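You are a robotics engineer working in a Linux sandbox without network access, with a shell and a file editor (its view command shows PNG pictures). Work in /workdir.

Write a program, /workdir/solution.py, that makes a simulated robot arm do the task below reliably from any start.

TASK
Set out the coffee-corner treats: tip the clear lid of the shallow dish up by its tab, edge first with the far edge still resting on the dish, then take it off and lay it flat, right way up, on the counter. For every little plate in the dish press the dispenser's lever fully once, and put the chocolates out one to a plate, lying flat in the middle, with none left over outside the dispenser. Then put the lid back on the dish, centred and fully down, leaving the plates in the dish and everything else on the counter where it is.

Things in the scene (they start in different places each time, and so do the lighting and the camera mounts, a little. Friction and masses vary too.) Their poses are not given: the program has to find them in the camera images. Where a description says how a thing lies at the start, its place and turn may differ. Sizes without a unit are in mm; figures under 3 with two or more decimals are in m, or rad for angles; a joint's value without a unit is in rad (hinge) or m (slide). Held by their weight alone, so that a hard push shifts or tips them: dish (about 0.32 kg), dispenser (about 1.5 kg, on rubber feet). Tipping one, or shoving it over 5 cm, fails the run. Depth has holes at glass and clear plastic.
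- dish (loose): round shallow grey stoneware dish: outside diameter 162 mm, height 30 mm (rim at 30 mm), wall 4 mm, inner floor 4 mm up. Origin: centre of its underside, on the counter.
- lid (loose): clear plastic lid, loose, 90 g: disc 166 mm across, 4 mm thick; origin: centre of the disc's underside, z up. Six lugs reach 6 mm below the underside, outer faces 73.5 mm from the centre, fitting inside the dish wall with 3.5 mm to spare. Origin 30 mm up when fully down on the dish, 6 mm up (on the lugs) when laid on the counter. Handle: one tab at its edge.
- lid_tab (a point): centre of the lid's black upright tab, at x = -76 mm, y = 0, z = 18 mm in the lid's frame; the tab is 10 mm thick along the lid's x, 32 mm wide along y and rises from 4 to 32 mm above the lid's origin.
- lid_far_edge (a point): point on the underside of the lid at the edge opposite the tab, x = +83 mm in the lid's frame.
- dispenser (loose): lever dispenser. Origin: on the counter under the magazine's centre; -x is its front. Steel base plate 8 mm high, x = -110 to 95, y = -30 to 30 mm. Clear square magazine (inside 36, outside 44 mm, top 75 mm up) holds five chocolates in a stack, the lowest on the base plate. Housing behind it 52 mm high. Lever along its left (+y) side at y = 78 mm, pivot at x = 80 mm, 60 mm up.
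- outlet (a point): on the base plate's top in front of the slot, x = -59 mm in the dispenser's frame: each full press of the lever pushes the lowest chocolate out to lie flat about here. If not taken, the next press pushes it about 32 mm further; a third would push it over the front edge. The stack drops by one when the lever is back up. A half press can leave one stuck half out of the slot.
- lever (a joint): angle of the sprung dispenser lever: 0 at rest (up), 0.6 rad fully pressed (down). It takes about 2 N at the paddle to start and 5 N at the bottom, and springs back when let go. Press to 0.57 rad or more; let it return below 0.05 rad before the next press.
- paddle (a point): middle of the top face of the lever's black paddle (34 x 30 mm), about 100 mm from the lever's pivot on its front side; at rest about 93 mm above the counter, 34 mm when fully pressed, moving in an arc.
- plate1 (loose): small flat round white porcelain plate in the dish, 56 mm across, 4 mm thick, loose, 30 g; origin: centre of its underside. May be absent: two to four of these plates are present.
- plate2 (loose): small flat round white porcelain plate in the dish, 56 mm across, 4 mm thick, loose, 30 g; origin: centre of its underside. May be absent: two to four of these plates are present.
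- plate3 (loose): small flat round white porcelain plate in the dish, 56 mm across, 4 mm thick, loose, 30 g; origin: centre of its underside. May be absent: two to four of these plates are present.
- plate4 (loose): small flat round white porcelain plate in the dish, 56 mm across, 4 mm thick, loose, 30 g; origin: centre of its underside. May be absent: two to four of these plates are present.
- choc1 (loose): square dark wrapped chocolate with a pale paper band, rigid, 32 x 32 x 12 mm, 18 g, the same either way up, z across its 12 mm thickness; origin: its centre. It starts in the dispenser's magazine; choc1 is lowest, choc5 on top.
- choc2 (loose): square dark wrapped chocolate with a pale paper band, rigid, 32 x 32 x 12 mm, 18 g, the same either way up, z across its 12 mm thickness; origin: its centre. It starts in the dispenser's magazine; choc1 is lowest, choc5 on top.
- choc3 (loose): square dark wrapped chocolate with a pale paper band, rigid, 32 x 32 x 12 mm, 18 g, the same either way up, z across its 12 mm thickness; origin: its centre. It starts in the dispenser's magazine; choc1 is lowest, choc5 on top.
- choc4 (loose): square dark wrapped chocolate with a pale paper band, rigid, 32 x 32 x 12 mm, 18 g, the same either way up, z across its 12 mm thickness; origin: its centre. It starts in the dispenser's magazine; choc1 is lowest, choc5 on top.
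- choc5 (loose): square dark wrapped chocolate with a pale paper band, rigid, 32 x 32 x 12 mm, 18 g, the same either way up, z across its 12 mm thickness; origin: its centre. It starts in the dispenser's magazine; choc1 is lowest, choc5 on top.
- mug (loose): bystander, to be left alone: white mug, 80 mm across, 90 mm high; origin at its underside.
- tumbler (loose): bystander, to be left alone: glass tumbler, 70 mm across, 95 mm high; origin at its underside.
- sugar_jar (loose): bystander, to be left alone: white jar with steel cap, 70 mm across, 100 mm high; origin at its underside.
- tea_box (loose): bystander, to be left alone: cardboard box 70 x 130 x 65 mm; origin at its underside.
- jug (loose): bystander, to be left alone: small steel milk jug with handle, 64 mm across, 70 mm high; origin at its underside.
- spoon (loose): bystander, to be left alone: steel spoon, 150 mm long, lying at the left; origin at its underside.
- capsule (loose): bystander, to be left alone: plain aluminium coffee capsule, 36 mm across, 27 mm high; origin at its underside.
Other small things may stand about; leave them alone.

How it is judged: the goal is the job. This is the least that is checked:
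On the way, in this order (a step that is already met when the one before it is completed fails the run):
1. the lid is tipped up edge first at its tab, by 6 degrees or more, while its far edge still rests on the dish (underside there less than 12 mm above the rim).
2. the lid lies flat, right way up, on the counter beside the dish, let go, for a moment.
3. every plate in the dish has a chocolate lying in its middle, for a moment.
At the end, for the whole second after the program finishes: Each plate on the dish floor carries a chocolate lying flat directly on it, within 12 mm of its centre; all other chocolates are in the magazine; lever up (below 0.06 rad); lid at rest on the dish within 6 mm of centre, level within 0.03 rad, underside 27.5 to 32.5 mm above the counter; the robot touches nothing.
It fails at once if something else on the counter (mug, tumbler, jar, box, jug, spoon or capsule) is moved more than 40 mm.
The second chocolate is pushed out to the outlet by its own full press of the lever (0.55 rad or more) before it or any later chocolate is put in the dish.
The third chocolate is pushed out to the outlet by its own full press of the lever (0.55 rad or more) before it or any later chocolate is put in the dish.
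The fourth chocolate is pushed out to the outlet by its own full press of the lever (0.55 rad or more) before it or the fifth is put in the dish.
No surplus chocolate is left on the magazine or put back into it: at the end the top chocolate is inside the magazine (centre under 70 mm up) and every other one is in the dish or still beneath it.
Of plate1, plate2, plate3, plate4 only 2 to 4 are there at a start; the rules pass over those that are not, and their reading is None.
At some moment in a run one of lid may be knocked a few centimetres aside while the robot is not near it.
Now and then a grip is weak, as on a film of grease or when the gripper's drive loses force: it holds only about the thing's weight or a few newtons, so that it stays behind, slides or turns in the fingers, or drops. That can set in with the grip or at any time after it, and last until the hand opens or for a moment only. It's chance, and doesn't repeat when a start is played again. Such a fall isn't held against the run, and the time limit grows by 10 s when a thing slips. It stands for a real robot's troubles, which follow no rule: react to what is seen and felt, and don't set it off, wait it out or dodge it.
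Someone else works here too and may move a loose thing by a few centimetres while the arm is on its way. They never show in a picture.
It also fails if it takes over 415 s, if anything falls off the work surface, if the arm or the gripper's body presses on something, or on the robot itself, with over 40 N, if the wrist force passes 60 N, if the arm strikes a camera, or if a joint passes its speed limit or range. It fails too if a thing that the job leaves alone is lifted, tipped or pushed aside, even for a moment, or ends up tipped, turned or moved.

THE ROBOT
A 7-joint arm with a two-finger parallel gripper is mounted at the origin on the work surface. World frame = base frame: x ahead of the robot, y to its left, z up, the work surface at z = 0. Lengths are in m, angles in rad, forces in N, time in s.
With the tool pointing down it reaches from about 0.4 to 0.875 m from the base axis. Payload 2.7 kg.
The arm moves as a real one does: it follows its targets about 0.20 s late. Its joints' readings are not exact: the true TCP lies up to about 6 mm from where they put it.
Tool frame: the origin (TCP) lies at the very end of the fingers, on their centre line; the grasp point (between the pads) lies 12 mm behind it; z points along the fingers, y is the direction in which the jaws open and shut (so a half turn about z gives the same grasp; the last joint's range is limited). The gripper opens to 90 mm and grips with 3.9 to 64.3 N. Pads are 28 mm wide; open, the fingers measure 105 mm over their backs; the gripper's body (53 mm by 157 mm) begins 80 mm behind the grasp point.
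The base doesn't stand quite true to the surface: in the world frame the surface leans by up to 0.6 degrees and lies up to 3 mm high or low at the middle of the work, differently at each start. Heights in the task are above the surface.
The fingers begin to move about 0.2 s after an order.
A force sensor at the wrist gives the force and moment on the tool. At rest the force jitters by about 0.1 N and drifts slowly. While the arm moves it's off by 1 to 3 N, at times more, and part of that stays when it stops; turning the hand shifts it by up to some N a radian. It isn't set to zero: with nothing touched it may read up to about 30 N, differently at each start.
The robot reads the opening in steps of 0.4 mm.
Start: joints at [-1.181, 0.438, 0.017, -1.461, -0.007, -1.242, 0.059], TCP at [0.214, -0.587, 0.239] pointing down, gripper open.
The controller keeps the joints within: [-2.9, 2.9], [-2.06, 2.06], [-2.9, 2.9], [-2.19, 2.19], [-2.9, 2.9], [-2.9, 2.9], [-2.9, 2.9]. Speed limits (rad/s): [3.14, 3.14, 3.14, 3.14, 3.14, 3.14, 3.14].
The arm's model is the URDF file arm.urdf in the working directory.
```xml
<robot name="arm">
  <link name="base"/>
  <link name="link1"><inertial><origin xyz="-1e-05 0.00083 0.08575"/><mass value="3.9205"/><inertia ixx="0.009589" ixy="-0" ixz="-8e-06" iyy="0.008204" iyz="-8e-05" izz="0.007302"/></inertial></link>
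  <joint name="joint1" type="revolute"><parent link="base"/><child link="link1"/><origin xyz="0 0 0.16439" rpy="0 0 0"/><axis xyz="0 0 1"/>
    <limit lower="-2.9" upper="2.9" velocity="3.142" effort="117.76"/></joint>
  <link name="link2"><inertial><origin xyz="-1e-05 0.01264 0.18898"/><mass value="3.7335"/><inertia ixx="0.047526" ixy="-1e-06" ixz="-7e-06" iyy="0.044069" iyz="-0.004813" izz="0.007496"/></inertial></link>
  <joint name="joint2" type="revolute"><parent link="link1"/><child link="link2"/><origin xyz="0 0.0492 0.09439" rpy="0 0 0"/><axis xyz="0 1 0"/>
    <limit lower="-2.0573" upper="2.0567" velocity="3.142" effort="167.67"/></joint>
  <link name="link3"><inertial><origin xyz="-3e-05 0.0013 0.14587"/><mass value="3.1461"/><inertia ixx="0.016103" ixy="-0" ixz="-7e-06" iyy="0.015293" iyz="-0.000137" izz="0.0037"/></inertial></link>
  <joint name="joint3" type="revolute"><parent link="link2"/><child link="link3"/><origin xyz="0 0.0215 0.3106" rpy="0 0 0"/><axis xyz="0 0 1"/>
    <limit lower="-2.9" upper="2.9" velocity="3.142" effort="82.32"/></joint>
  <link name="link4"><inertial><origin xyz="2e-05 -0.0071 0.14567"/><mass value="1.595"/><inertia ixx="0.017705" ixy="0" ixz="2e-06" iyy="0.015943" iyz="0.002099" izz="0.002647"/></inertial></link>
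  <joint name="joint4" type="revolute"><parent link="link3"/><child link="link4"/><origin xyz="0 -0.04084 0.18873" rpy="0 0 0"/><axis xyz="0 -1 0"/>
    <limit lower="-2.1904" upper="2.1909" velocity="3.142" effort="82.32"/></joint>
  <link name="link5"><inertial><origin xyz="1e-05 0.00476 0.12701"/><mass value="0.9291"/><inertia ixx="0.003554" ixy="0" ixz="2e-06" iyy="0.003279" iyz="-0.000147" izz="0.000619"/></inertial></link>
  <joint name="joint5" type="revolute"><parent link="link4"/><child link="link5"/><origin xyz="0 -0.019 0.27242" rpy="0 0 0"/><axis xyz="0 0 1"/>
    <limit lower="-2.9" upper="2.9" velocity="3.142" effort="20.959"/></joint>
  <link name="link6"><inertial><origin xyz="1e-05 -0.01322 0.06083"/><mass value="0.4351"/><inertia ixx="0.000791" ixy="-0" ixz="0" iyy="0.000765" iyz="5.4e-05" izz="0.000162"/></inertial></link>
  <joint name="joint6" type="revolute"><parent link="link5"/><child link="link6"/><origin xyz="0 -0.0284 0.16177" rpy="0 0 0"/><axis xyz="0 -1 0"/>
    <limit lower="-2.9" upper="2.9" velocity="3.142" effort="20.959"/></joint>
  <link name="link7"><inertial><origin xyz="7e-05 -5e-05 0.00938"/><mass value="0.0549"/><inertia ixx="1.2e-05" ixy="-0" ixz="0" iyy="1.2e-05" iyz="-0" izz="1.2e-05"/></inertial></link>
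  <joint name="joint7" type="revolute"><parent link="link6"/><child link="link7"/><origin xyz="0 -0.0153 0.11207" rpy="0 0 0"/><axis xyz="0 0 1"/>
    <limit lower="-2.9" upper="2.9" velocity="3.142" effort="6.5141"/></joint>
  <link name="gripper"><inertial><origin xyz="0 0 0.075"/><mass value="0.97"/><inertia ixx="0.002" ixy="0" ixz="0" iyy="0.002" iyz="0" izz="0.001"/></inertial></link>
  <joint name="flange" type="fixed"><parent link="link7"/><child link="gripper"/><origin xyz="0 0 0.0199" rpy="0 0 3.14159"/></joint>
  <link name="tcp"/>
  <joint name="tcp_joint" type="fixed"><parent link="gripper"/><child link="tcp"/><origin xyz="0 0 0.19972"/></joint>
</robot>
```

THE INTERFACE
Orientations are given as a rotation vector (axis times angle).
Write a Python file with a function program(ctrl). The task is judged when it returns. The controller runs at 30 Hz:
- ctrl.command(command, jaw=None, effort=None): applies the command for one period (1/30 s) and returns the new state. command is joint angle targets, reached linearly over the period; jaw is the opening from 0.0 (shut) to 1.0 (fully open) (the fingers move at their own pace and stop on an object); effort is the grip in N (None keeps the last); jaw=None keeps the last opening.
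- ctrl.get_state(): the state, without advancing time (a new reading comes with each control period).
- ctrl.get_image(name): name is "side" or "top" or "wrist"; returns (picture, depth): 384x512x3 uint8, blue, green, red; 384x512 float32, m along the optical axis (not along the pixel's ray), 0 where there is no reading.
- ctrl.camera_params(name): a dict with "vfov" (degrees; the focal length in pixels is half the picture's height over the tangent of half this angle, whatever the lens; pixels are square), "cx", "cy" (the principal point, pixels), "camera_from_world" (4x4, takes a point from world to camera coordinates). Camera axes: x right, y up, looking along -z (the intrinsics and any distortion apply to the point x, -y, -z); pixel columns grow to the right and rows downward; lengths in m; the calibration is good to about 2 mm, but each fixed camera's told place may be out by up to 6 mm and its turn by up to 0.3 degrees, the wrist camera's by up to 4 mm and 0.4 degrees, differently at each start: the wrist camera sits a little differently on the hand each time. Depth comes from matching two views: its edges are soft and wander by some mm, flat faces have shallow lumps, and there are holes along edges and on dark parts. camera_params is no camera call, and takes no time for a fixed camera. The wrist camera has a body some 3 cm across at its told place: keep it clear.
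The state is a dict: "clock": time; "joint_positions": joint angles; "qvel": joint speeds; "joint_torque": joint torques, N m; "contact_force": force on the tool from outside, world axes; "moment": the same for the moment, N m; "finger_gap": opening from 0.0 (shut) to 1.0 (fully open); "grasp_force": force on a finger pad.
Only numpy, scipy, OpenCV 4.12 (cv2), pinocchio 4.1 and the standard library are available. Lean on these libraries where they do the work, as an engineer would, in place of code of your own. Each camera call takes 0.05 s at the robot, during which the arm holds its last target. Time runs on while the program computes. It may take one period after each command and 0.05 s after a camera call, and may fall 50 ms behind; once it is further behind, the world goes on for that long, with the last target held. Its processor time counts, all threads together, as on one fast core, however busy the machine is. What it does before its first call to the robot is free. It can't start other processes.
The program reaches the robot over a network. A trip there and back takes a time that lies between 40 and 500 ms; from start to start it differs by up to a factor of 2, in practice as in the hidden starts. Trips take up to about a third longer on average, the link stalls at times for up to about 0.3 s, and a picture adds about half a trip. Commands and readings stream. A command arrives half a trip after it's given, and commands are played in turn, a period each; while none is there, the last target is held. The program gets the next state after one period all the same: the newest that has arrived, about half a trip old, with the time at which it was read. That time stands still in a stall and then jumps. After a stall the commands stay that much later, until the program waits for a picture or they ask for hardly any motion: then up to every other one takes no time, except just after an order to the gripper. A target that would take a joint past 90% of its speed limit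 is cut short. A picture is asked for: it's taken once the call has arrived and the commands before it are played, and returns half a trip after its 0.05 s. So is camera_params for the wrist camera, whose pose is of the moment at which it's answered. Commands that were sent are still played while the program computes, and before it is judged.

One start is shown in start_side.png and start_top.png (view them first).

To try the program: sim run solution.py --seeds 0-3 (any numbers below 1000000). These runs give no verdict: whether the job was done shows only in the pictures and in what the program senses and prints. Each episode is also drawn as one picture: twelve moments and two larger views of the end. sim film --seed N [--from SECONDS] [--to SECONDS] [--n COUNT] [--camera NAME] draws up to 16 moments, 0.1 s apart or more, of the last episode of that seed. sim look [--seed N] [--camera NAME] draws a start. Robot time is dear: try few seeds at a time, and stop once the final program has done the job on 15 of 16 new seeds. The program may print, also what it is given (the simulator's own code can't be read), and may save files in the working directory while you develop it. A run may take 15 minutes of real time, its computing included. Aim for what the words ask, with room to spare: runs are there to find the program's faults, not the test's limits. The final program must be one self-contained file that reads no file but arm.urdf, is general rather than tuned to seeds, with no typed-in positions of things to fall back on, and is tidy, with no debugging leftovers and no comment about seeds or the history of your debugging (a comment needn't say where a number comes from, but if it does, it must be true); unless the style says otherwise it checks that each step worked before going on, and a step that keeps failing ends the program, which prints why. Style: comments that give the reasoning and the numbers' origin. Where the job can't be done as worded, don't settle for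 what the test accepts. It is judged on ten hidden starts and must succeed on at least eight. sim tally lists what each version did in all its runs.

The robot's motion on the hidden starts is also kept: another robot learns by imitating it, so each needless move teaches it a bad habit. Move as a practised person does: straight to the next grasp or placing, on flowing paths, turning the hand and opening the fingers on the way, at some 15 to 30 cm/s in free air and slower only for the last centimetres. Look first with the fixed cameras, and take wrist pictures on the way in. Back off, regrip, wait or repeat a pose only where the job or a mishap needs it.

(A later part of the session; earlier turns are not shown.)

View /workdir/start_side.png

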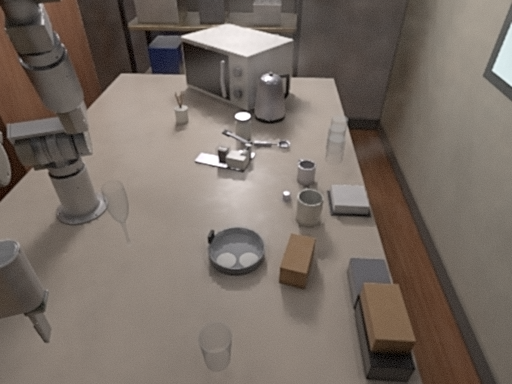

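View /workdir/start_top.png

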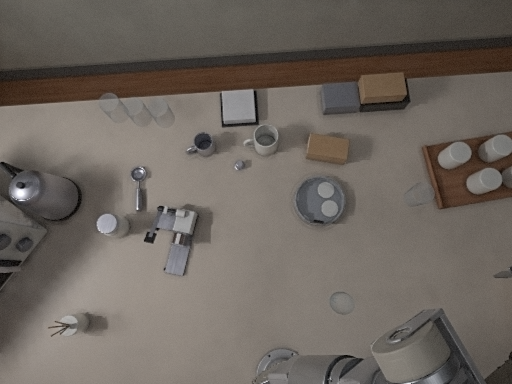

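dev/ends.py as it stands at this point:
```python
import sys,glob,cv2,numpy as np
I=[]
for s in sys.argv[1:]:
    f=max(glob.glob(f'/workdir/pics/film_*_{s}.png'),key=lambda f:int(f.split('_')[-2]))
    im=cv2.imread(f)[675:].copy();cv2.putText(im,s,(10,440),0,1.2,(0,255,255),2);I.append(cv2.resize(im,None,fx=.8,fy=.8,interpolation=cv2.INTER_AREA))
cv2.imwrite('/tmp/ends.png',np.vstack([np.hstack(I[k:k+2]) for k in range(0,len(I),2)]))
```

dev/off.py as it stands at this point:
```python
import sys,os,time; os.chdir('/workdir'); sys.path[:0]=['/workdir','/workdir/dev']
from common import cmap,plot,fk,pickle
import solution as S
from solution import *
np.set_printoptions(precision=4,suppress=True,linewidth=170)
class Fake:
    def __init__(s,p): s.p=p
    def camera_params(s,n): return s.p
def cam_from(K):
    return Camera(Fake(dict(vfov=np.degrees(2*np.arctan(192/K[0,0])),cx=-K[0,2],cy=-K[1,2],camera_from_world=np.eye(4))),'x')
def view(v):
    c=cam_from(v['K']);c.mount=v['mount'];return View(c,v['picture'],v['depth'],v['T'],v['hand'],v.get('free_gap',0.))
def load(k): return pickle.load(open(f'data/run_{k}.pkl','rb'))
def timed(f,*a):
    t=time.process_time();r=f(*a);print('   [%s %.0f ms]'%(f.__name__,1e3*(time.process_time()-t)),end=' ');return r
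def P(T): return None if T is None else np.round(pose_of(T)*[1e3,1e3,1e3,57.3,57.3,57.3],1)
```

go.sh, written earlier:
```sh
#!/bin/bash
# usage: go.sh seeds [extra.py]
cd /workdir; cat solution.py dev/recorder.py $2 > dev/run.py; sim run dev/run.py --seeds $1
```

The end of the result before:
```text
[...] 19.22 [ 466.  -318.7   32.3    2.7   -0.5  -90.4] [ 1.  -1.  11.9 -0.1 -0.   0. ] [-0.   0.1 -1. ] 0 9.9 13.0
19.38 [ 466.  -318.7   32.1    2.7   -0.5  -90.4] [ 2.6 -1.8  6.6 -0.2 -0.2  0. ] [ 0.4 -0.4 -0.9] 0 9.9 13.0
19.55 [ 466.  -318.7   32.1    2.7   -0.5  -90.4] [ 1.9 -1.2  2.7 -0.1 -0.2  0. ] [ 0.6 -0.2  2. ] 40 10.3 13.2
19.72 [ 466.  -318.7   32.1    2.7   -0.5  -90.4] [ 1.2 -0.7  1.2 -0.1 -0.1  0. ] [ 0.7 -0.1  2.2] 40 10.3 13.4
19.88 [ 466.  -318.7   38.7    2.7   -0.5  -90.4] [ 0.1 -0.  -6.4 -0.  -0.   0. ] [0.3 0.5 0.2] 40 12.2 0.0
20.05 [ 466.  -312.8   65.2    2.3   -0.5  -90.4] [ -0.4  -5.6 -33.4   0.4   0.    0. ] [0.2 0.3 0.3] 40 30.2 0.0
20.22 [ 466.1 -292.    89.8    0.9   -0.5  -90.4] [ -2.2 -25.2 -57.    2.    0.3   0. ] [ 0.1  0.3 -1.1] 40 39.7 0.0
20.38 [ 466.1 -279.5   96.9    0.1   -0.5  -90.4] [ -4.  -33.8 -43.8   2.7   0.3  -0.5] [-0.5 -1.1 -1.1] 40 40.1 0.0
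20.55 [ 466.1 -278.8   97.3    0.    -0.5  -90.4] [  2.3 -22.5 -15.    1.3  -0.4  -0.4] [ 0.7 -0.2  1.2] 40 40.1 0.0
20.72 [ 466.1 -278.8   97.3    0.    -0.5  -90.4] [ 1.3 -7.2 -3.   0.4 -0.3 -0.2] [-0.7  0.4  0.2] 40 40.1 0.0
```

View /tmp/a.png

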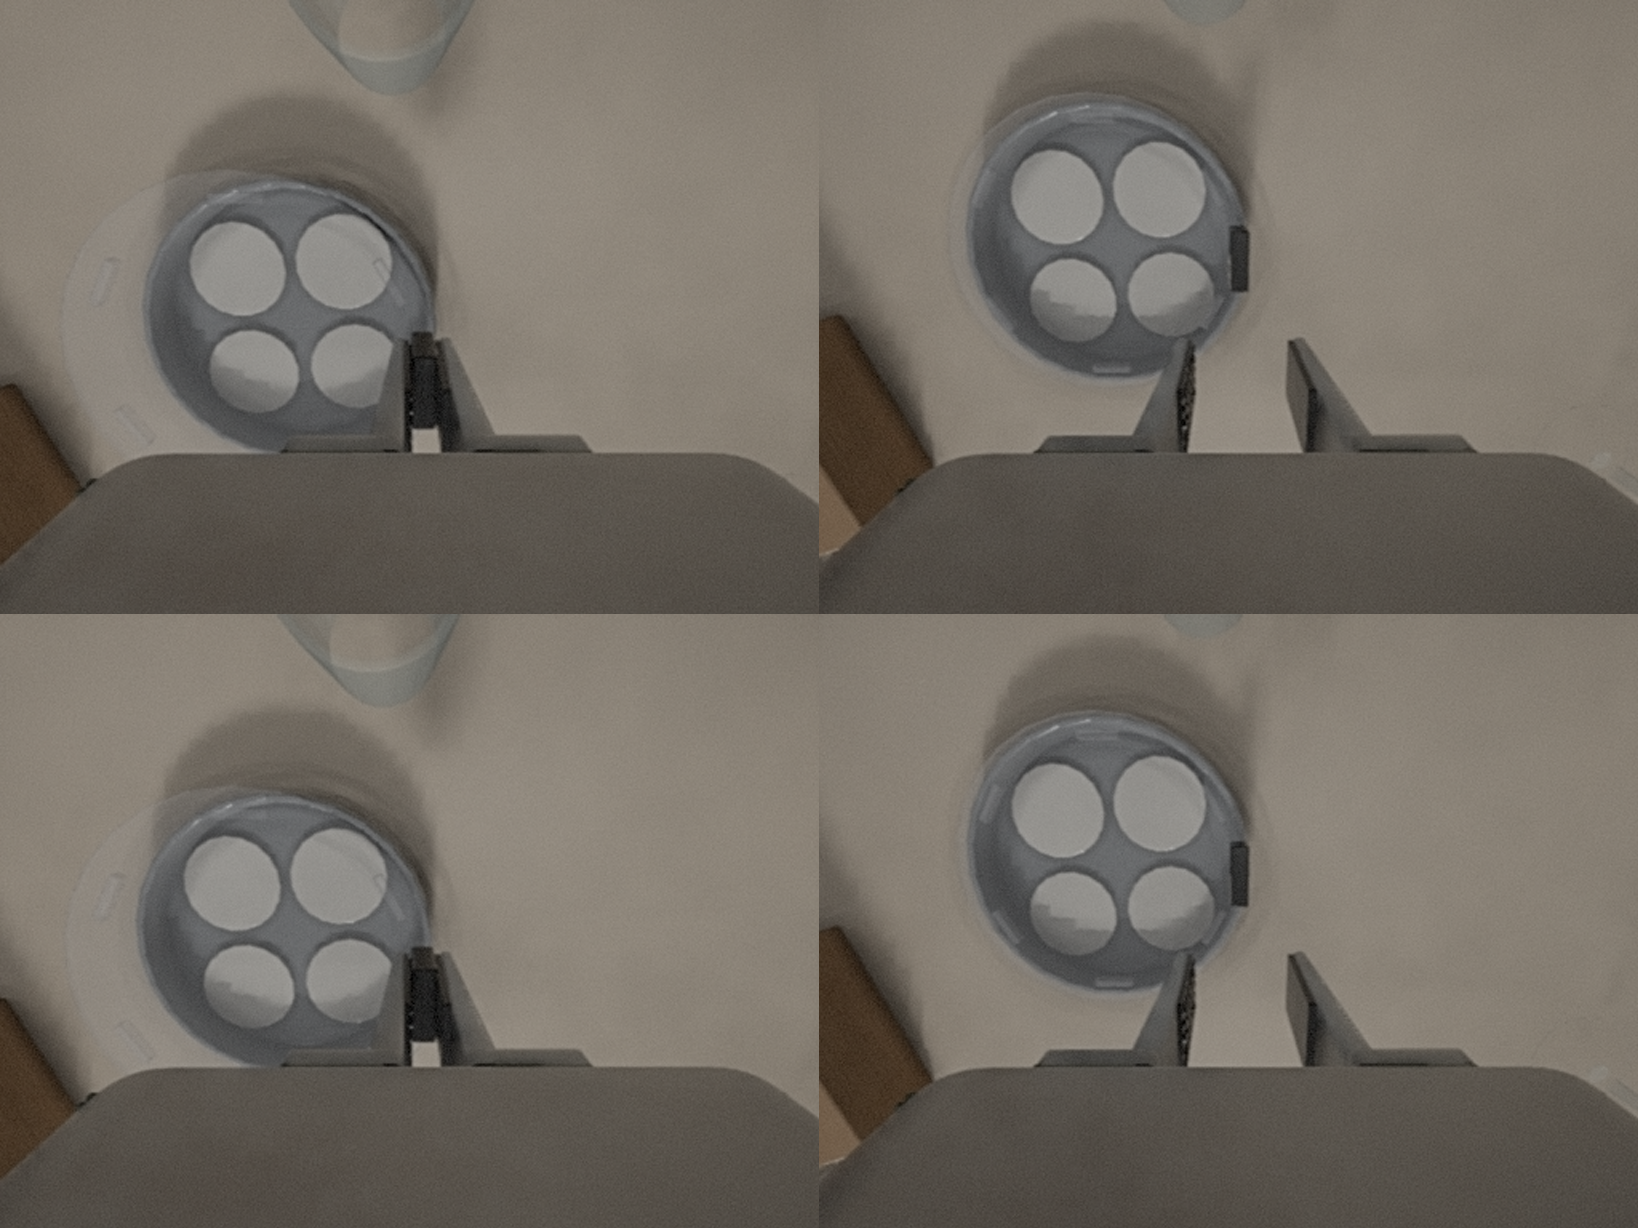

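```bash
cd /workdir && cat > dev/touch.py <<'E'

# ---- development test: the lid ends up against the dish, as after a big knock
def _run(self):
    self.see_lid(); self.see_dish(); self.yaw_on_dish = yaw_of(self.lid)
    sgn = np.sign(self.dish[1]); b = np.arctan2(self.dish[1], self.dish[0])
    u = np.array([np.cos(b), np.sin(b)]); side = np.array([u[1], -u[0]]) * sgn
    d = (side - 0.3 * u) / np.linalg.norm(side - 0.3 * u); away = np.arctan2(d[1], d[0])
    for off in (0.75, 1.6):
        yaw = away - sgn * -off if np.cos(away + sgn * off - b) > np.cos(away - sgn * off - b) else away - sgn * off
        self.take_lid(); self.bring_lid(self.dish + 0.166 * d, wrap(yaw - yaw_of(self.lid))); self.see_dish()
        self.lower_lid(self.dish + 0.1655 * d, LUG); self.arm.hold(0.4)
        print("tab to dish", apart(apply(self.lid, [TAB_X, 0, 0]), self.dish) - DISH_R)
        self.arm.move((raised(self.arm.target, 0.11), NEAR))
        self.retry("putting the lid back", self.cover)
Job.run = _run
E
dev/go.sh 3,6 dev/touch.py
```

```text
seed 3: ran (8.56 s, 0.07 s of it while the program computed)
  peaks (forces smoothed over 0.04 s; joint_speed as a share of its limit): {'wrist_N': 1.4, 'joint_speed': 0.24}
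  printed:
    mount error [-0.14  0.08  2.13]
    Traceback (most recent call last):
      File "/workdir/dev/run.py", line 1264, in program
        _program(ctrl)
        ~~~~~~~~^^^^^^
      File "/workdir/dev/run.py", line 1239, in program
        Job(ctrl).run()
        ~~~~~~~~~~~~~^^
      File "/workdir/dev/run.py", line 1280, in _run
        self.take_lid(); self.bring_lid(self.dish + 0.166 * d, wrap(yaw - yaw_of(self.lid))); self.see_dish()
                         ~~~~~~~~~~~~~~^^^^^^^^^^^^^^^^^^^^^^^^^^^^^^^^^^^^^^^^^^^^^^^^^^^^^
      File "/workdir/dev/run.py", line 1009, in bring_lid
        self.carry_lid(*legs)
        ~~~~~~~~~~~~~~^^^^^^^
      File "/workdir/dev/run.py", line 965, in carry_lid
        self.arm.move(*[(T @ inv(self.held), speed) for T, speed in legs])
        ~~~~~~~~~~~~~^^^^^^^^^^^^^^^^^^^^^^^^^^^^^^^^^^^^^^^^^^^^^^^^^^^^^
      File "/workdir/dev/run.py", line 286, in move
        self.check_load()
        ~~~~~~~~~~~~~~~^^
      File "/workdir/dev/run.py", line 307, in check_load
        raise Mishap("it slipped out of the fingers")
    program.Mishap: it slipped out of the fingers
    
    log 313512
    weak readings [(5.6, 7.3, 9.9), (5.7, 3.5, 9.9), (5.8, 3.5, 9.9), (5.9, 3.5, 9.9), (6.0, 3.5, 9.9), (6.1, 3.5, 9.9), (6.2, 3.5, 9.9), (6.3, 0.0, 3.1), (6.4, 0.0, 0.4), (6.5, 0.0, 0.4), (6.6, 0.0, 0.4), (6.7, 0.0, 0.4), (6.8, 0.0, 0.4), (6.9, 0.0, 0.4), (7.0, 0.0, 0.4)]
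seed 6: ran (29.91 s, 0.15 s of it while the program computed)
  peaks (forces smoothed over 0.04 s; joint_speed as a share of its limit): {'wrist_N': 22.96, 'joint_speed': 0.34}
  printed:
    mount error [-0.86 -1.1   3.07]
    tab to dish 0.040489172467445864
      21.8 s  the lid is 1.0 mm off centre and 30.3 mm up
    Traceback (most recent call last):
      File "/workdir/dev/run.py", line 1264, in program
        _program(ctrl)
        ~~~~~~~~^^^^^^
      File "/workdir/dev/run.py", line 1239, in program
        Job(ctrl).run()
        ~~~~~~~~~~~~~^^
      File "/workdir/dev/run.py", line 1281, in _run
        self.lower_lid(self.dish + 0.1655 * d, LUG); self.arm.hold(0.4)
        ~~~~~~~~~~~~~~^^^^^^^^^^^^^^^^^^^^^^^^^^^^^
      File "/workdir/dev/run.py", line 1015, in lower_lid
        self.carry_lid((raised(goal, 0.025), NEAR), (raised(goal, 0.012), NEAR / 2), (goal, SLOW))
        ~~~~~~~~~~~~~~^^^^^^^^^^^^^^^^^^^^^^^^^^^^^^^^^^^^^^^^^^^^^^^^^^^^^^^^^^^^^^^^^^^^^^^^^^^^
      File "/workdir/dev/run.py", line 965, in carry_lid
        self.arm.move(*[(T @ inv(self.held), speed) for T, speed in legs])
        ~~~~~~~~~~~~~^^^^^^^^^^^^^^^^^^^^^^^^^^^^^^^^^^^^^^^^^^^^^^^^^^^^^
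      File "/workdir/dev/run.py", line 286, in move
        self.check_load()
        ~~~~~~~~~~~~~~~^^
      File "/workdir/dev/run.py", line 309, in check_load
        raise Mishap("it twisted in the fingers")
    program.Mishap: it twisted in the fingers
    
    log 347619
seed 3 drawn, picture: /workdir/pics/film_51_3.png
seed 6 drawn, picture: /workdir/pics/film_51_6.png
2 run
```

```bash
cd /workdir && awk 'length>112 {print FILENAME": "FNR": "length}' solution.py; grep -n "KNOCK" solution.py; md5sum solution.py; sim run solution.py --seeds 201,300-302 && python3 dev/ends.py 201 300 301 302; sim tally | tail -2
```

View /tmp/ends.png

```text
56:KNOCK = 0.085               # room kept round the parked lid: knocks of up to 7 cm were measured
795:        total = cost + 10 * np.maximum(KNOCK - margin, 0) + 3 * np.maximum(0.48 - radius, 0) + abs(turn) / 100
453f99c623e3c10a61f06e1b00e190ae  solution.py
seed 201: ran (73.49 s, 0.24 s of it while the program computed)
  peaks (forces smoothed over 0.04 s; joint_speed as a share of its limit): {'wrist_N': 17.31, 'joint_speed': 0.48}; upsets: ['lid knocked at 45.1 s']
  printed:
       9.1 s  the lid is tipped by 11.9 degrees, its far edge -1.4 mm from the rim's height
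      13.7 s  the lid lies on the counter
      19.2 s  the lever is at its stop, with 11.5 N
      32.9 s  the lever is at its stop, with 9.5 N
      46.1 s  the lever is at its stop, with 12.1 N
      66.0 s  the lid is 1.7 mm off centre and 33.4 mm up
      66.0 s  putting the lid back: the lid isn't down in the middle of the dish
      66.0 s  the lid is 1.7 mm off centre and 33.4 mm up
      72.1 s  the lid is 1.0 mm off centre and 30.1 mm up
      72.1 s  done: 3 chocolates served and the lid back on
seed 300: ran (84.56 s, 0.44 s of it while the program computed)
  peaks (forces smoothed over 0.04 s; joint_speed as a share of its limit): {'wrist_N': 14.45, 'joint_speed': 0.35}
  printed:
       8.1 s  the lid is tipped by 12.7 degrees, its far edge -2.2 mm from the rim's height
      12.9 s  the lid lies on the counter
      18.0 s  the lever is at its stop, with 10.6 N
      32.6 s  the lever is at its stop, with 9.3 N
      47.8 s  the lever is at its stop, with 11.5 N
      62.7 s  the lever is at its stop, with 11.5 N
      83.2 s  the lid is 0.7 mm off centre and 29.7 mm up
      83.2 s  done: 4 chocolates served and the lid back on
seed 301: ran (72.97 s, 0.36 s of it while the program computed)
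  peaks (forces smoothed over 0.04 s; joint_speed as a share of its limit): {'wrist_N': 14.0, 'joint_speed': 0.31}
  printed:
       7.4 s  the lid is tipped by 12.9 degrees, its far edge -2.4 mm from the rim's height
      12.0 s  the lid lies on the counter
      18.0 s  the lever is at its stop, with 9.9 N
      33.0 s  the lever is at its stop, with 10.1 N
      47.5 s  the lever is at its stop, with 11.4 N
      52.6 s  serving a chocolate: it slipped out of the fingers
      71.6 s  the lid is 0.8 mm off centre and 29.5 mm up
      71.6 s  done: 3 chocolates served and the lid back on
seed 302: ran (87.81 s, 0.61 s of it while the program computed)
  peaks (forces smoothed over 0.04 s; joint_speed as a share of its limit): {'wrist_N': 18.43, 'joint_speed': 0.36}
  printed:
       7.8 s  the lid is tipped by 12.4 degrees, its far edge -3.4 mm from the rim's height
       9.4 s  taking the lid off: it slipped out of the fingers
      16.7 s  the lid is tipped by 12.3 degrees, its far edge -1.3 mm from the rim's height
      18.3 s  taking the lid off: it slipped out of the fingers
      25.8 s  the lid is tipped by 12.4 degrees, its far edge -2.0 mm from the rim's height
      30.8 s  the lid lies on the counter
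      35.9 s  the lever is at its stop, with 12.8 N
      51.0 s  the lever is at its stop, with 11.4 N
      65.7 s  the lever is at its stop, with 11.0 N
      86.4 s  the lid is 1.0 mm off centre and 30.0 mm up
      86.4 s  done: 3 chocolates served and the lid back on
seed 201 drawn, picture: /workdir/pics/film_55_201.png
seed 300 drawn, picture: /workdir/pics/film_55_300.png
seed 301 drawn, picture: /workdir/pics/film_55_301.png
seed 302 drawn, picture: /workdir/pics/film_55_302.png
4 run
version 17, dev/run.py: 2 runs, on seeds 3,6; peak wrist force 23 N, highest fall 2 mm, largest shift of a thing to be left alone 16 mm
version 18, solution.py as it stands: 4 runs, on seeds 201,300-302; peak wrist force 18 N, highest fall 2 mm, largest shift of a thing to be left alone 0 mm
```

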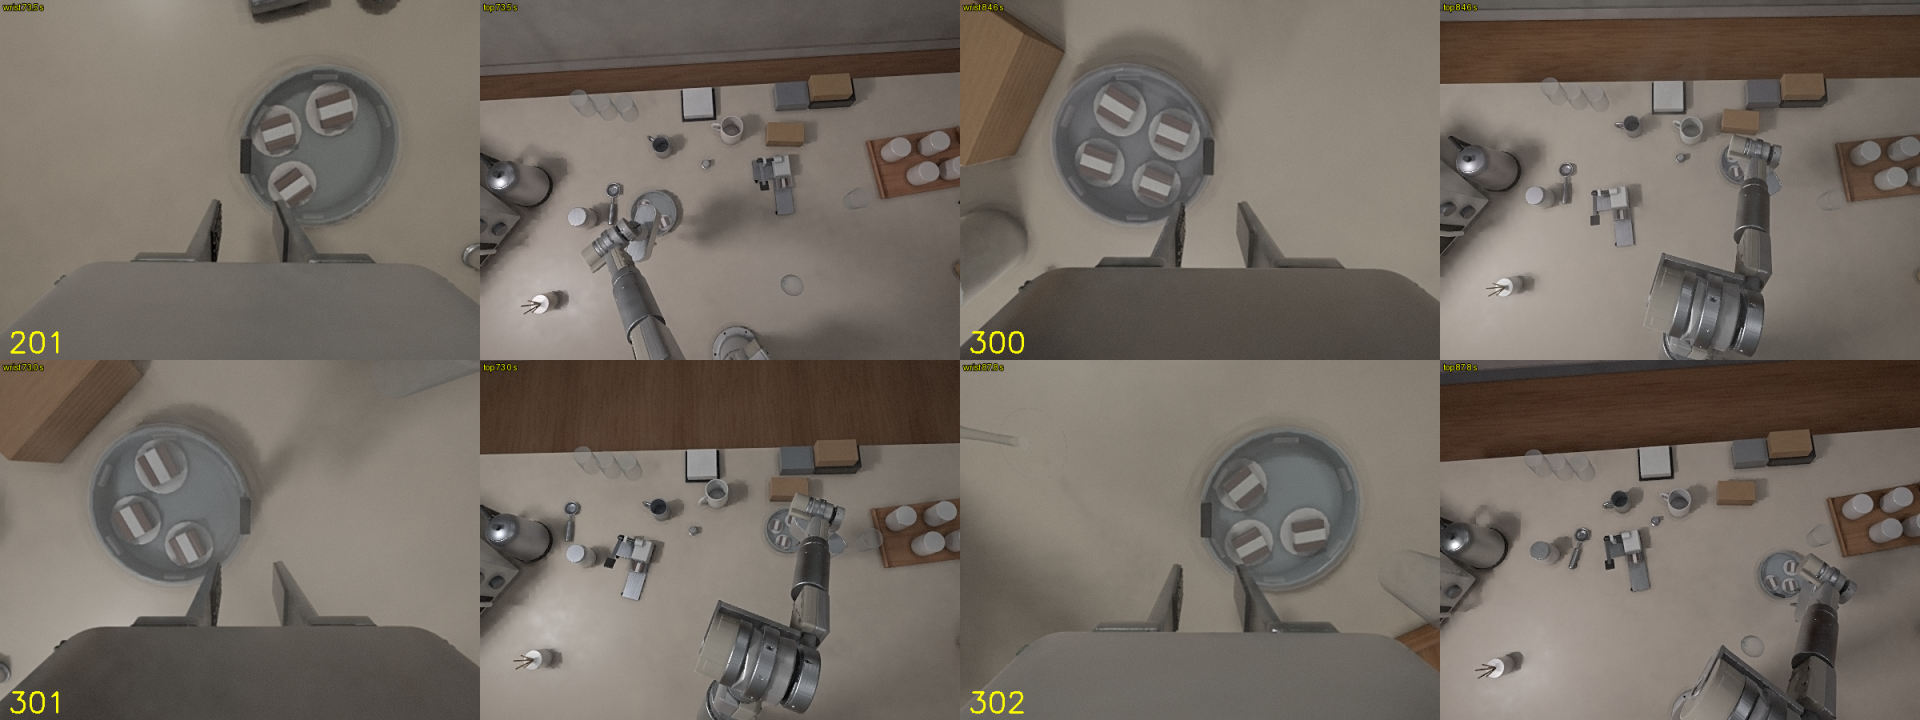

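```bash
cd /workdir && sim tally | tail -4; sim film --seed 201 --from 65.9 --to 72.5 --n 2 --camera wrist; sim film --seed 6 --n 4 --camera top; cat > dev/short.py <<'E'

def _run(self): self.retry("taking the lid off", self.uncover)
Job.run = _run
E
dev/go.sh 302 dev/short.py; python3 - <<'E'
import cv2,glob,os,numpy as np
a=cv2.imread(max(glob.glob('pics/part_*_201.png'),key=os.path.getmtime));b=cv2.imread(max(glob.glob('pics/part_*_6.png'),key=os.path.getmtime))
a=np.hstack([cv2.resize(a[60:300,280+o:520+o],None,fx=2.5,fy=2.5,interpolation=cv2.INTER_CUBIC) for o in (0,600)])
cv2.imwrite('/tmp/d.png',np.vstack([np.clip((a-50.)*2,0,255).astype(np.uint8),b]))
E
python3 - <<'E'
import sys; sys.path.insert(0,'/workdir/dev')
from off import *
import glob
for f in sorted(glob.glob('data/run_*.pkl'),key=os.path.getmtime):
    St=pickle.load(open(f,'rb'))['steps']
    rel=[i for i in range(1,len(St)) if St[i][1]==0.04 and St[i-1][1]==0 and abs(St[i][2]['finger_gap']*.09-.01)<.002 and St[i][0][2]>0.022 and St[i][0][2]<0.05]
    if not rel: continue
    i=rel[-1];goal=St[i][0][:3];out=[]
    A=np.array([fk(s[2]['joint_positions'])[:3,3] for s in St[i-40:i+20]])-goal
    for h in (0.009,0.006,0.004,0.002):
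        j=np.argmax(A[:,2]<h);out.append(np.round(1e3*A[j,:2],1))
    print(f,np.round(goal*1e3),*out)
E
```

View /tmp/d.png

```text
version 15, solution.py: 8 runs, on seeds 200-207; peak wrist force 23 N, highest fall 2 mm, largest shift of a thing to be left alone 6 mm
version 16, dev/run.py: 2 runs, on seeds 3,6; peak wrist force 22 N, highest fall 9 mm, largest shift of a thing to be left alone 0 mm
version 17, dev/run.py: 2 runs, on seeds 3,6; peak wrist force 23 N, highest fall 2 mm, largest shift of a thing to be left alone 16 mm
version 18, solution.py as it stands: 4 runs, on seeds 201,300-302; peak wrist force 18 N, highest fall 2 mm, largest shift of a thing to be left alone 0 mm
picture: /workdir/pics/part_12_201.png
picture: /workdir/pics/part_13_6.png
seed 302: ran (14.07 s, 0.31 s of it while the program computed)
  peaks (forces smoothed over 0.04 s; joint_speed as a share of its limit): {'wrist_N': 6.31, 'joint_speed': 0.36}
  printed:
    mount error [-4.2   0.01  0.39]
       7.8 s  the lid is tipped by 12.4 degrees, its far edge -1.8 mm from the rim's height
      12.7 s  the lid lies on the counter
    log 312215
seed 302 drawn, picture: /workdir/pics/film_56_302.png
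1 run
data/run_318917.pkl [373. 242.  43.] [-0.5  0.8] [-0.1  0.5] [-0.1  0.2] [-0.1  0. ]
data/run_309423.pkl [321. 341.  38.] [-0.3  0. ] [-0.3  0.1] [-0.3  0.1] [-0.3  0.1]
data/run_310059.pkl [522. 322.  50.] [-0.1  0.6] [-0.1  0.4] [-0.1  0.3] [-0.1  0.1]
data/run_310437.pkl [ 409. -322.   37.] [-0.9 -1.5] [-0.7 -1.1] [-0.5 -0.8] [-0.3 -0.4]
data/run_293770.pkl [ 461. -204.   36.] [ 0.1 -0.3] [-0.  -0.2] [ 0.  -0.1] [-0.1 -0.1]
data/run_335869.pkl [421. 214.  37.] [-0.1  0.1] [-0.2  0.2] [-0.2  0.2] [-0.2  0.2]
data/run_312308.pkl [ 394. -228.   33.] [0.2 0.6] [0.2 0.6] [0.2 0.6] [0.2 0.7]
data/run_346453.pkl [430. 156.  39.] [0.2 0. ] [ 0.2 -0. ] [ 0.1 -0. ] [ 0.1 -0. ]
data/run_303391.pkl [493. 179.  33.] [-0. -0.] [-0. -0.] [-0.1 -0. ] [-0. -0.]
data/run_311715.pkl [ 489. -173.   38.] [-0.4 -1. ] [-0.4 -1. ] [-0.4 -1. ] [-0.5 -1. ]
data/run_311879.pkl [406. 358.  40.] [-0.4  0.6] [-0.3  0.4] [-0.2  0.3] [-0.2  0.2]
data/run_340378.pkl [464. 174.  37.] [ 0.3 -0.3] [ 0.2 -0.3] [ 0.1 -0.3] [ 0.1 -0.3]
data/run_301362.pkl [ 461. -371.   33.] [-0.3 -0.6] [-0.5 -0.7] [-0.5 -0.8] [-0.6 -0.8]
data/run_310600.pkl [501. 126.  35.] [0.3 0.1] [0.2 0.1] [0.  0.1] [-0.   0.1]
data/run_347619.pkl [554. 269.  40.] [0.3 0.2] [0.2 0.1] [0.1 0.1] [0.  0.1]
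```

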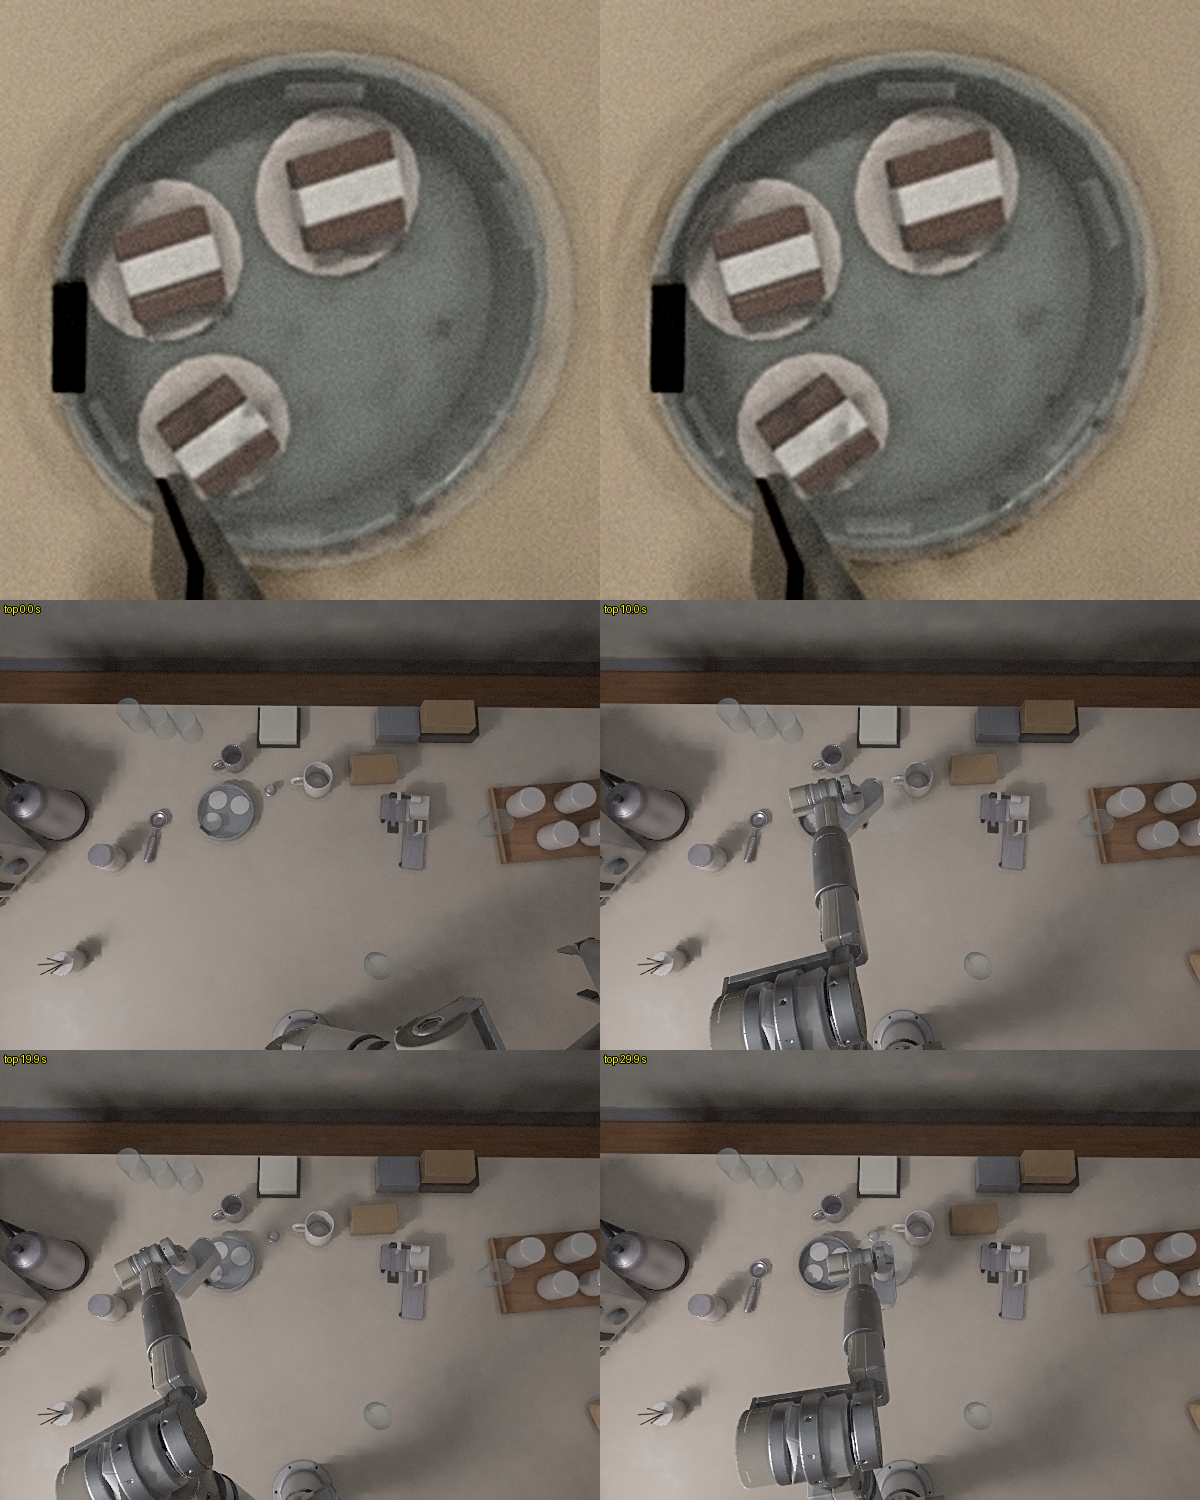

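```bash
cd /workdir && python3 - <<'E'
import sys; sys.path.insert(0,'/workdir/dev')
from off import *
import glob
O=[]
for f in sorted(glob.glob('data/run_*.pkl'),key=os.path.getmtime):
    L=pickle.load(open(f,'rb'));V=L['views'];r=[]
    for x in (V[1],V[-1]):
        v=view(x);c=find_lid_centre(v,v.hand[:3,3],0.2)
        lid=None if c is None else find_lid(v,c);d=None if lid is None else find_dish(v,lid[:2,3])
        if d is None or apart(d,lid[:3,3])>0.01: r.append(None);continue
        o=(lid[:2,3]-d);r.append(np.round(1e3*np.r_[o@lid[:2,:2],o@v.hand[:2,:2]],1))
    print(f,'start',r[0],'end',r[1])
E
```

```text
data/run_318917.pkl start [ 1.5  0.7  0.6 -1.5] end [-1.3 -1.1  1.1 -1.3]
data/run_309423.pkl start [ 1.   0.3  0.2 -1. ] end [ 0.3  1.   1.  -0.3]
data/run_310059.pkl start [ 0.1  1.4  1.4 -0.1] end [ 1.6  0.6  0.6 -1.6]
data/run_310437.pkl start [-0.9  0.2 -0.2 -0.9] end [ 1.  -0.3 -0.3 -1. ]
data/run_293770.pkl start [ 0.  -0.7  0.7  0.1] end [-0.4 -1.3 -1.3  0.4]
data/run_335869.pkl start [ 0.9 -0.2 -0.2 -0.9] end [-0.  -0.7 -0.7  0. ]
data/run_312308.pkl start [ 1.2  0.3 -0.3  1.2] end [ 0.8  1.6 -1.6  0.8]
data/run_319809.pkl start [-0.6 -0.1  0.1 -0.6] end None
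data/run_346453.pkl start [ 1.9  1.2  1.2 -1.9] end [ 0.3 -1.2 -1.2 -0.3]
data/run_303391.pkl start [-0.3  0.   0.   0.3] end [-0.2 -0.6 -0.6  0.2]
data/run_311715.pkl start [ 0.4 -0.7  0.7  0.4] end [ 0.6  0.3 -0.3  0.6]
data/run_311879.pkl start [-0.5  0.5  0.5  0.5] end [ 0.8 -0.2 -0.2 -0.8]
data/run_340378.pkl start [ 0.1 -0.9 -0.9 -0.1] end [ 0.3 -0.9 -0.9 -0.3]
data/run_301362.pkl start [-1.3  0.3 -0.2 -1.3] end [ 0.1 -1.2  1.2  0.1]
data/run_310600.pkl start [-0.6 -1.   1.  -0.6] end [ 0.2  0.9 -0.9  0.2]
data/run_313512.pkl start [-0.8 -0.6  0.6 -0.8] end [-0.8 -0.6  0.6 -0.8]
data/run_347619.pkl start [ 0.4 -1.1 -1.1 -0.4] end None
data/run_312215.pkl start [ 1.1 -1.   1.   1.1] end None
```

```bash
cd /workdir && md5sum solution.py; sim run solution.py --seeds 303-306 && python3 dev/ends.py 303 304 305 306; sim tally | grep "as it stands"
```

View /tmp/ends.png

```text
453f99c623e3c10a61f06e1b00e190ae  solution.py
seed 303: ran (51.06 s, 0.55 s of it while the program computed)
  peaks (forces smoothed over 0.04 s; joint_speed as a share of its limit): {'wrist_N': 19.03, 'joint_speed': 0.61}
  printed:
       7.5 s  the lid is tipped by 12.9 degrees, its far edge -1.7 mm from the rim's height
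      12.1 s  the lid lies on the counter
      16.5 s  the lever is at its stop, with 9.7 N
      30.1 s  the lever is at its stop, with 14.5 N
      49.7 s  the lid is 1.3 mm off centre and 30.0 mm up
      49.7 s  done: 2 chocolates served and the lid back on
seed 304: ran (83.19 s, 0.78 s of it while the program computed)
  peaks (forces smoothed over 0.04 s; joint_speed as a share of its limit): {'wrist_N': 15.69, 'joint_speed': 0.47}
  printed:
       9.7 s  the lid is tipped by 12.4 degrees, its far edge -1.7 mm from the rim's height
      14.4 s  the lid lies on the counter
      18.7 s  the lever is at its stop, with 9.7 N
      32.8 s  the lever is at its stop, with 9.5 N
      47.2 s  the lever is at its stop, with 12.2 N
      61.4 s  the lever is at its stop, with 10.4 N
      81.8 s  the lid is 0.9 mm off centre and 29.7 mm up
      81.8 s  done: 4 chocolates served and the lid back on
seed 305: ran (64.93 s, 0.82 s of it while the program computed)
  peaks (forces smoothed over 0.04 s; joint_speed as a share of its limit): {'wrist_N': 14.66, 'joint_speed': 0.58}; upsets: ['lid knocked at 16.8 s']
  printed:
       8.2 s  the lid is tipped by 12.7 degrees, its far edge -1.4 mm from the rim's height
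      12.6 s  the lid lies on the counter
      17.2 s  the lever is at its stop, with 9.8 N
      30.9 s  the lever is at its stop, with 11.6 N
      44.4 s  the lever is at its stop, with 9.9 N
      63.6 s  the lid is 1.1 mm off centre and 29.7 mm up
      63.6 s  done: 3 chocolates served and the lid back on
seed 306: ran (88.43 s, 0.78 s of it while the program computed)
  peaks (forces smoothed over 0.04 s; joint_speed as a share of its limit): {'wrist_N': 18.64, 'joint_speed': 0.41}
  printed:
       8.1 s  the lid is tipped by 13.0 degrees, its far edge -1.7 mm from the rim's height
      13.0 s  the lid lies on the counter
      19.0 s  the lever is at its stop, with 10.1 N
      33.5 s  the lever is at its stop, with 12.9 N
      47.6 s  the lever is at its stop, with 11.0 N
      61.8 s  the lever is at its stop, with 11.6 N
      67.1 s  serving a chocolate: it slipped out of the fingers
      87.0 s  the lid is 1.7 mm off centre and 30.0 mm up
      87.0 s  done: 4 chocolates served and the lid back on
seed 303 drawn, picture: /workdir/pics/film_60_303.png
seed 304 drawn, picture: /workdir/pics/film_60_304.png
seed 305 drawn, picture: /workdir/pics/film_60_305.png
seed 306 drawn, picture: /workdir/pics/film_60_306.png
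4 run
version 18, solution.py as it stands: 8 runs, on seeds 201,300-306; peak wrist force 19 N, highest fall 2 mm, largest shift of a thing to be left alone 0 mm
```

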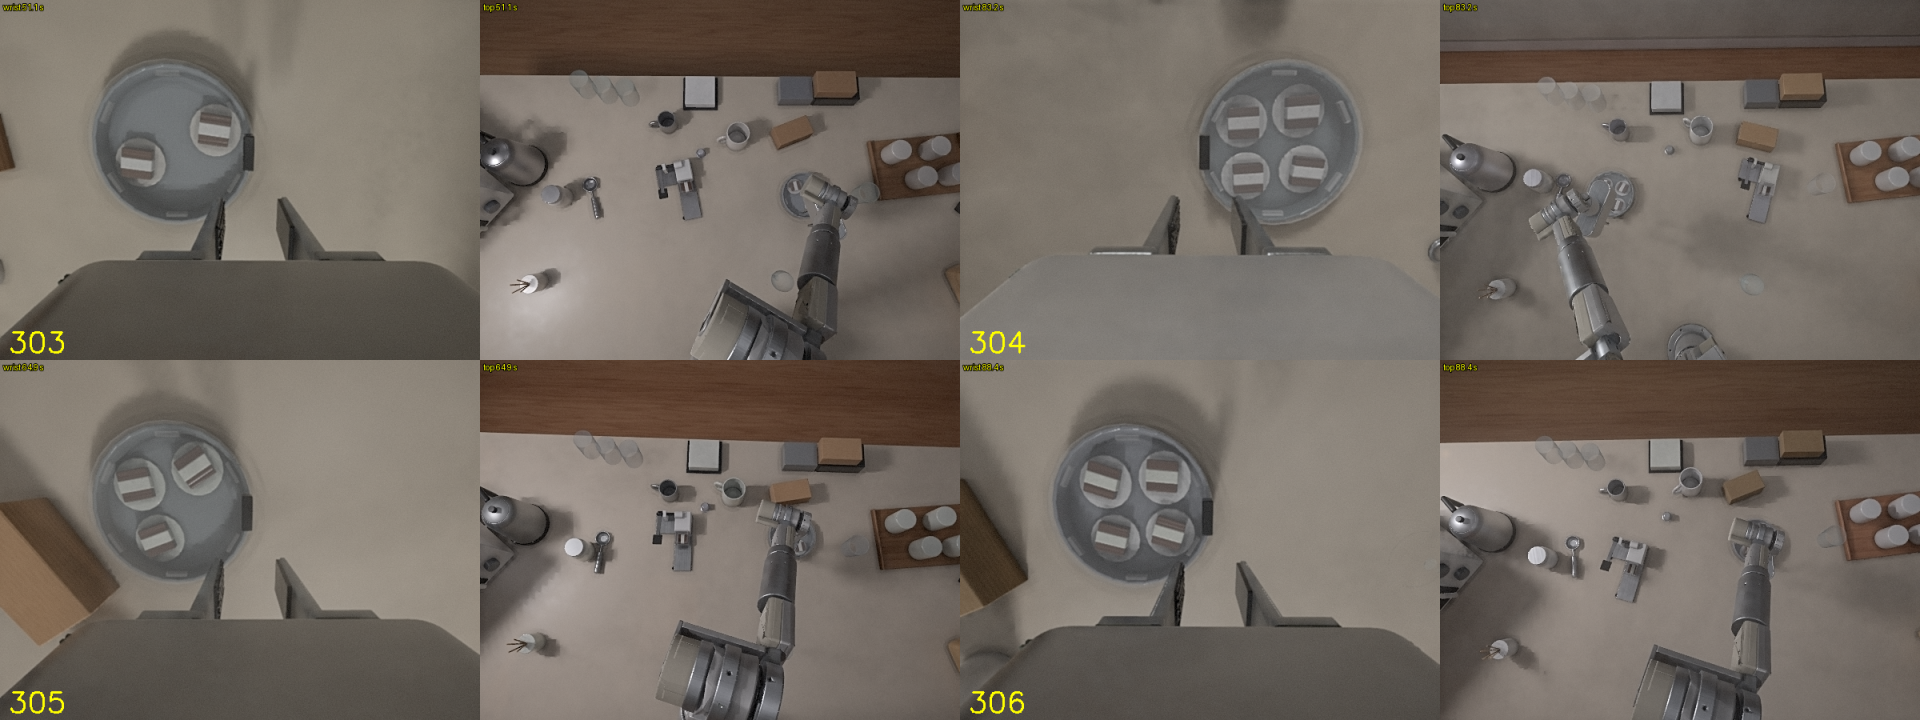

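```bash
cd /workdir && sim run solution.py --seeds 307-310 && python3 dev/ends.py 307 308 309 310; sim tally | grep "as it stands"
```

View /tmp/ends.png

```text
seed 307: ran (66.63 s, 1.23 s of it while the program computed)
  peaks (forces smoothed over 0.04 s; joint_speed as a share of its limit): {'wrist_N': 14.19, 'joint_speed': 0.51}
  printed:
       9.2 s  the lid is tipped by 12.8 degrees, its far edge -1.8 mm from the rim's height
      14.1 s  the lid lies on the counter
      18.2 s  the lever is at its stop, with 10.3 N
      31.7 s  the lever is at its stop, with 12.0 N
      45.5 s  the lever is at its stop, with 11.8 N
      65.3 s  the lid is 1.7 mm off centre and 29.8 mm up
      65.3 s  done: 3 chocolates served and the lid back on
seed 308: ran (66.9 s, 1.52 s of it while the program computed)
  peaks (forces smoothed over 0.04 s; joint_speed as a share of its limit): {'wrist_N': 10.67, 'joint_speed': 0.35}; upsets: ['lid knocked at 15.2 s']
  printed:
       8.1 s  the lid is tipped by 12.2 degrees, its far edge -2.6 mm from the rim's height
      12.8 s  the lid lies on the counter
      17.7 s  the lever is at its stop, with 9.2 N
      31.9 s  the lever is at its stop, with 9.6 N
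      45.8 s  the lever is at its stop, with 9.3 N
      65.5 s  the lid is 1.1 mm off centre and 29.5 mm up
      65.5 s  done: 3 chocolates served and the lid back on
seed 309: ran (102.52 s, 1.61 s of it while the program computed)
  peaks (forces smoothed over 0.04 s; joint_speed as a share of its limit): {'wrist_N': 21.28, 'joint_speed': 0.59}; upsets: ['lid knocked at 18.9 s']
  printed:
      10.3 s  the lid is tipped by 12.3 degrees, its far edge -1.7 mm from the rim's height
      15.1 s  the lid lies on the counter
      19.5 s  the lever is at its stop, with 11.7 N
      25.1 s  serving a chocolate: it slipped out of the fingers
      38.8 s  the lever is at its stop, with 12.3 N
      53.3 s  the lever is at its stop, with 14.3 N
      74.6 s  the lid is 1.6 mm off centre and 33.8 mm up
      74.6 s  putting the lid back: the lid isn't down in the middle of the dish
      74.6 s  the lid is 1.6 mm off centre and 33.8 mm up
      81.4 s  the lid is 2.0 mm off centre and 33.7 mm up
      81.4 s  putting the lid back: the lid isn't down in the middle of the dish
      81.4 s  the lid is 2.0 mm off centre and 33.7 mm up
      87.9 s  the lid is 1.9 mm off centre and 33.5 mm up
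      87.9 s  putting the lid back: the lid isn't down in the middle of the dish
      87.9 s  the lid is 1.9 mm off centre and 33.5 mm up
      94.5 s  the lid is 1.2 mm off centre and 33.6 mm up
      94.5 s  putting the lid back: the lid isn't down in the middle of the dish
      94.5 s  the lid is 1.2 mm off centre and 33.6 mm up
     101.1 s  the lid is 4.1 mm off centre and 30.6 mm up
     101.1 s  putting the lid back: the lid isn't down in the middle of the dish
    Stopped: putting the lid back failed 5 times; the last time, the lid isn't down in the middle of the dish.
seed 310: ran (93.04 s, 1.36 s of it while the program computed)
  peaks (forces smoothed over 0.04 s; joint_speed as a share of its limit): {'wrist_N': 13.49, 'joint_speed': 0.47}
  printed:
      10.8 s  the lid is tipped by 13.1 degrees, its far edge -2.0 mm from the rim's height
      16.0 s  the lid lies on the counter
      20.4 s  the lever is at its stop, with 10.3 N
      35.3 s  the lever is at its stop, with 10.2 N
      50.4 s  the lever is at its stop, with 9.6 N
      55.9 s  serving a chocolate: it slipped out of the fingers
      70.1 s  the lever is at its stop, with 10.6 N
      91.6 s  the lid is 1.7 mm off centre and 29.7 mm up
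      91.6 s  done: 4 chocolates served and the lid back on
seed 307 drawn, picture: /workdir/pics/film_64_307.png
seed 308 drawn, picture: /workdir/pics/film_64_308.png
seed 309 drawn, picture: /workdir/pics/film_64_309.png
seed 310 drawn, picture: /workdir/pics/film_64_310.png
4 run
version 18, solution.py as it stands: 12 runs, on seeds 201,300-310; peak wrist force 21 N, highest fall 2 mm, largest shift of a thing to be left alone 0 mm
```

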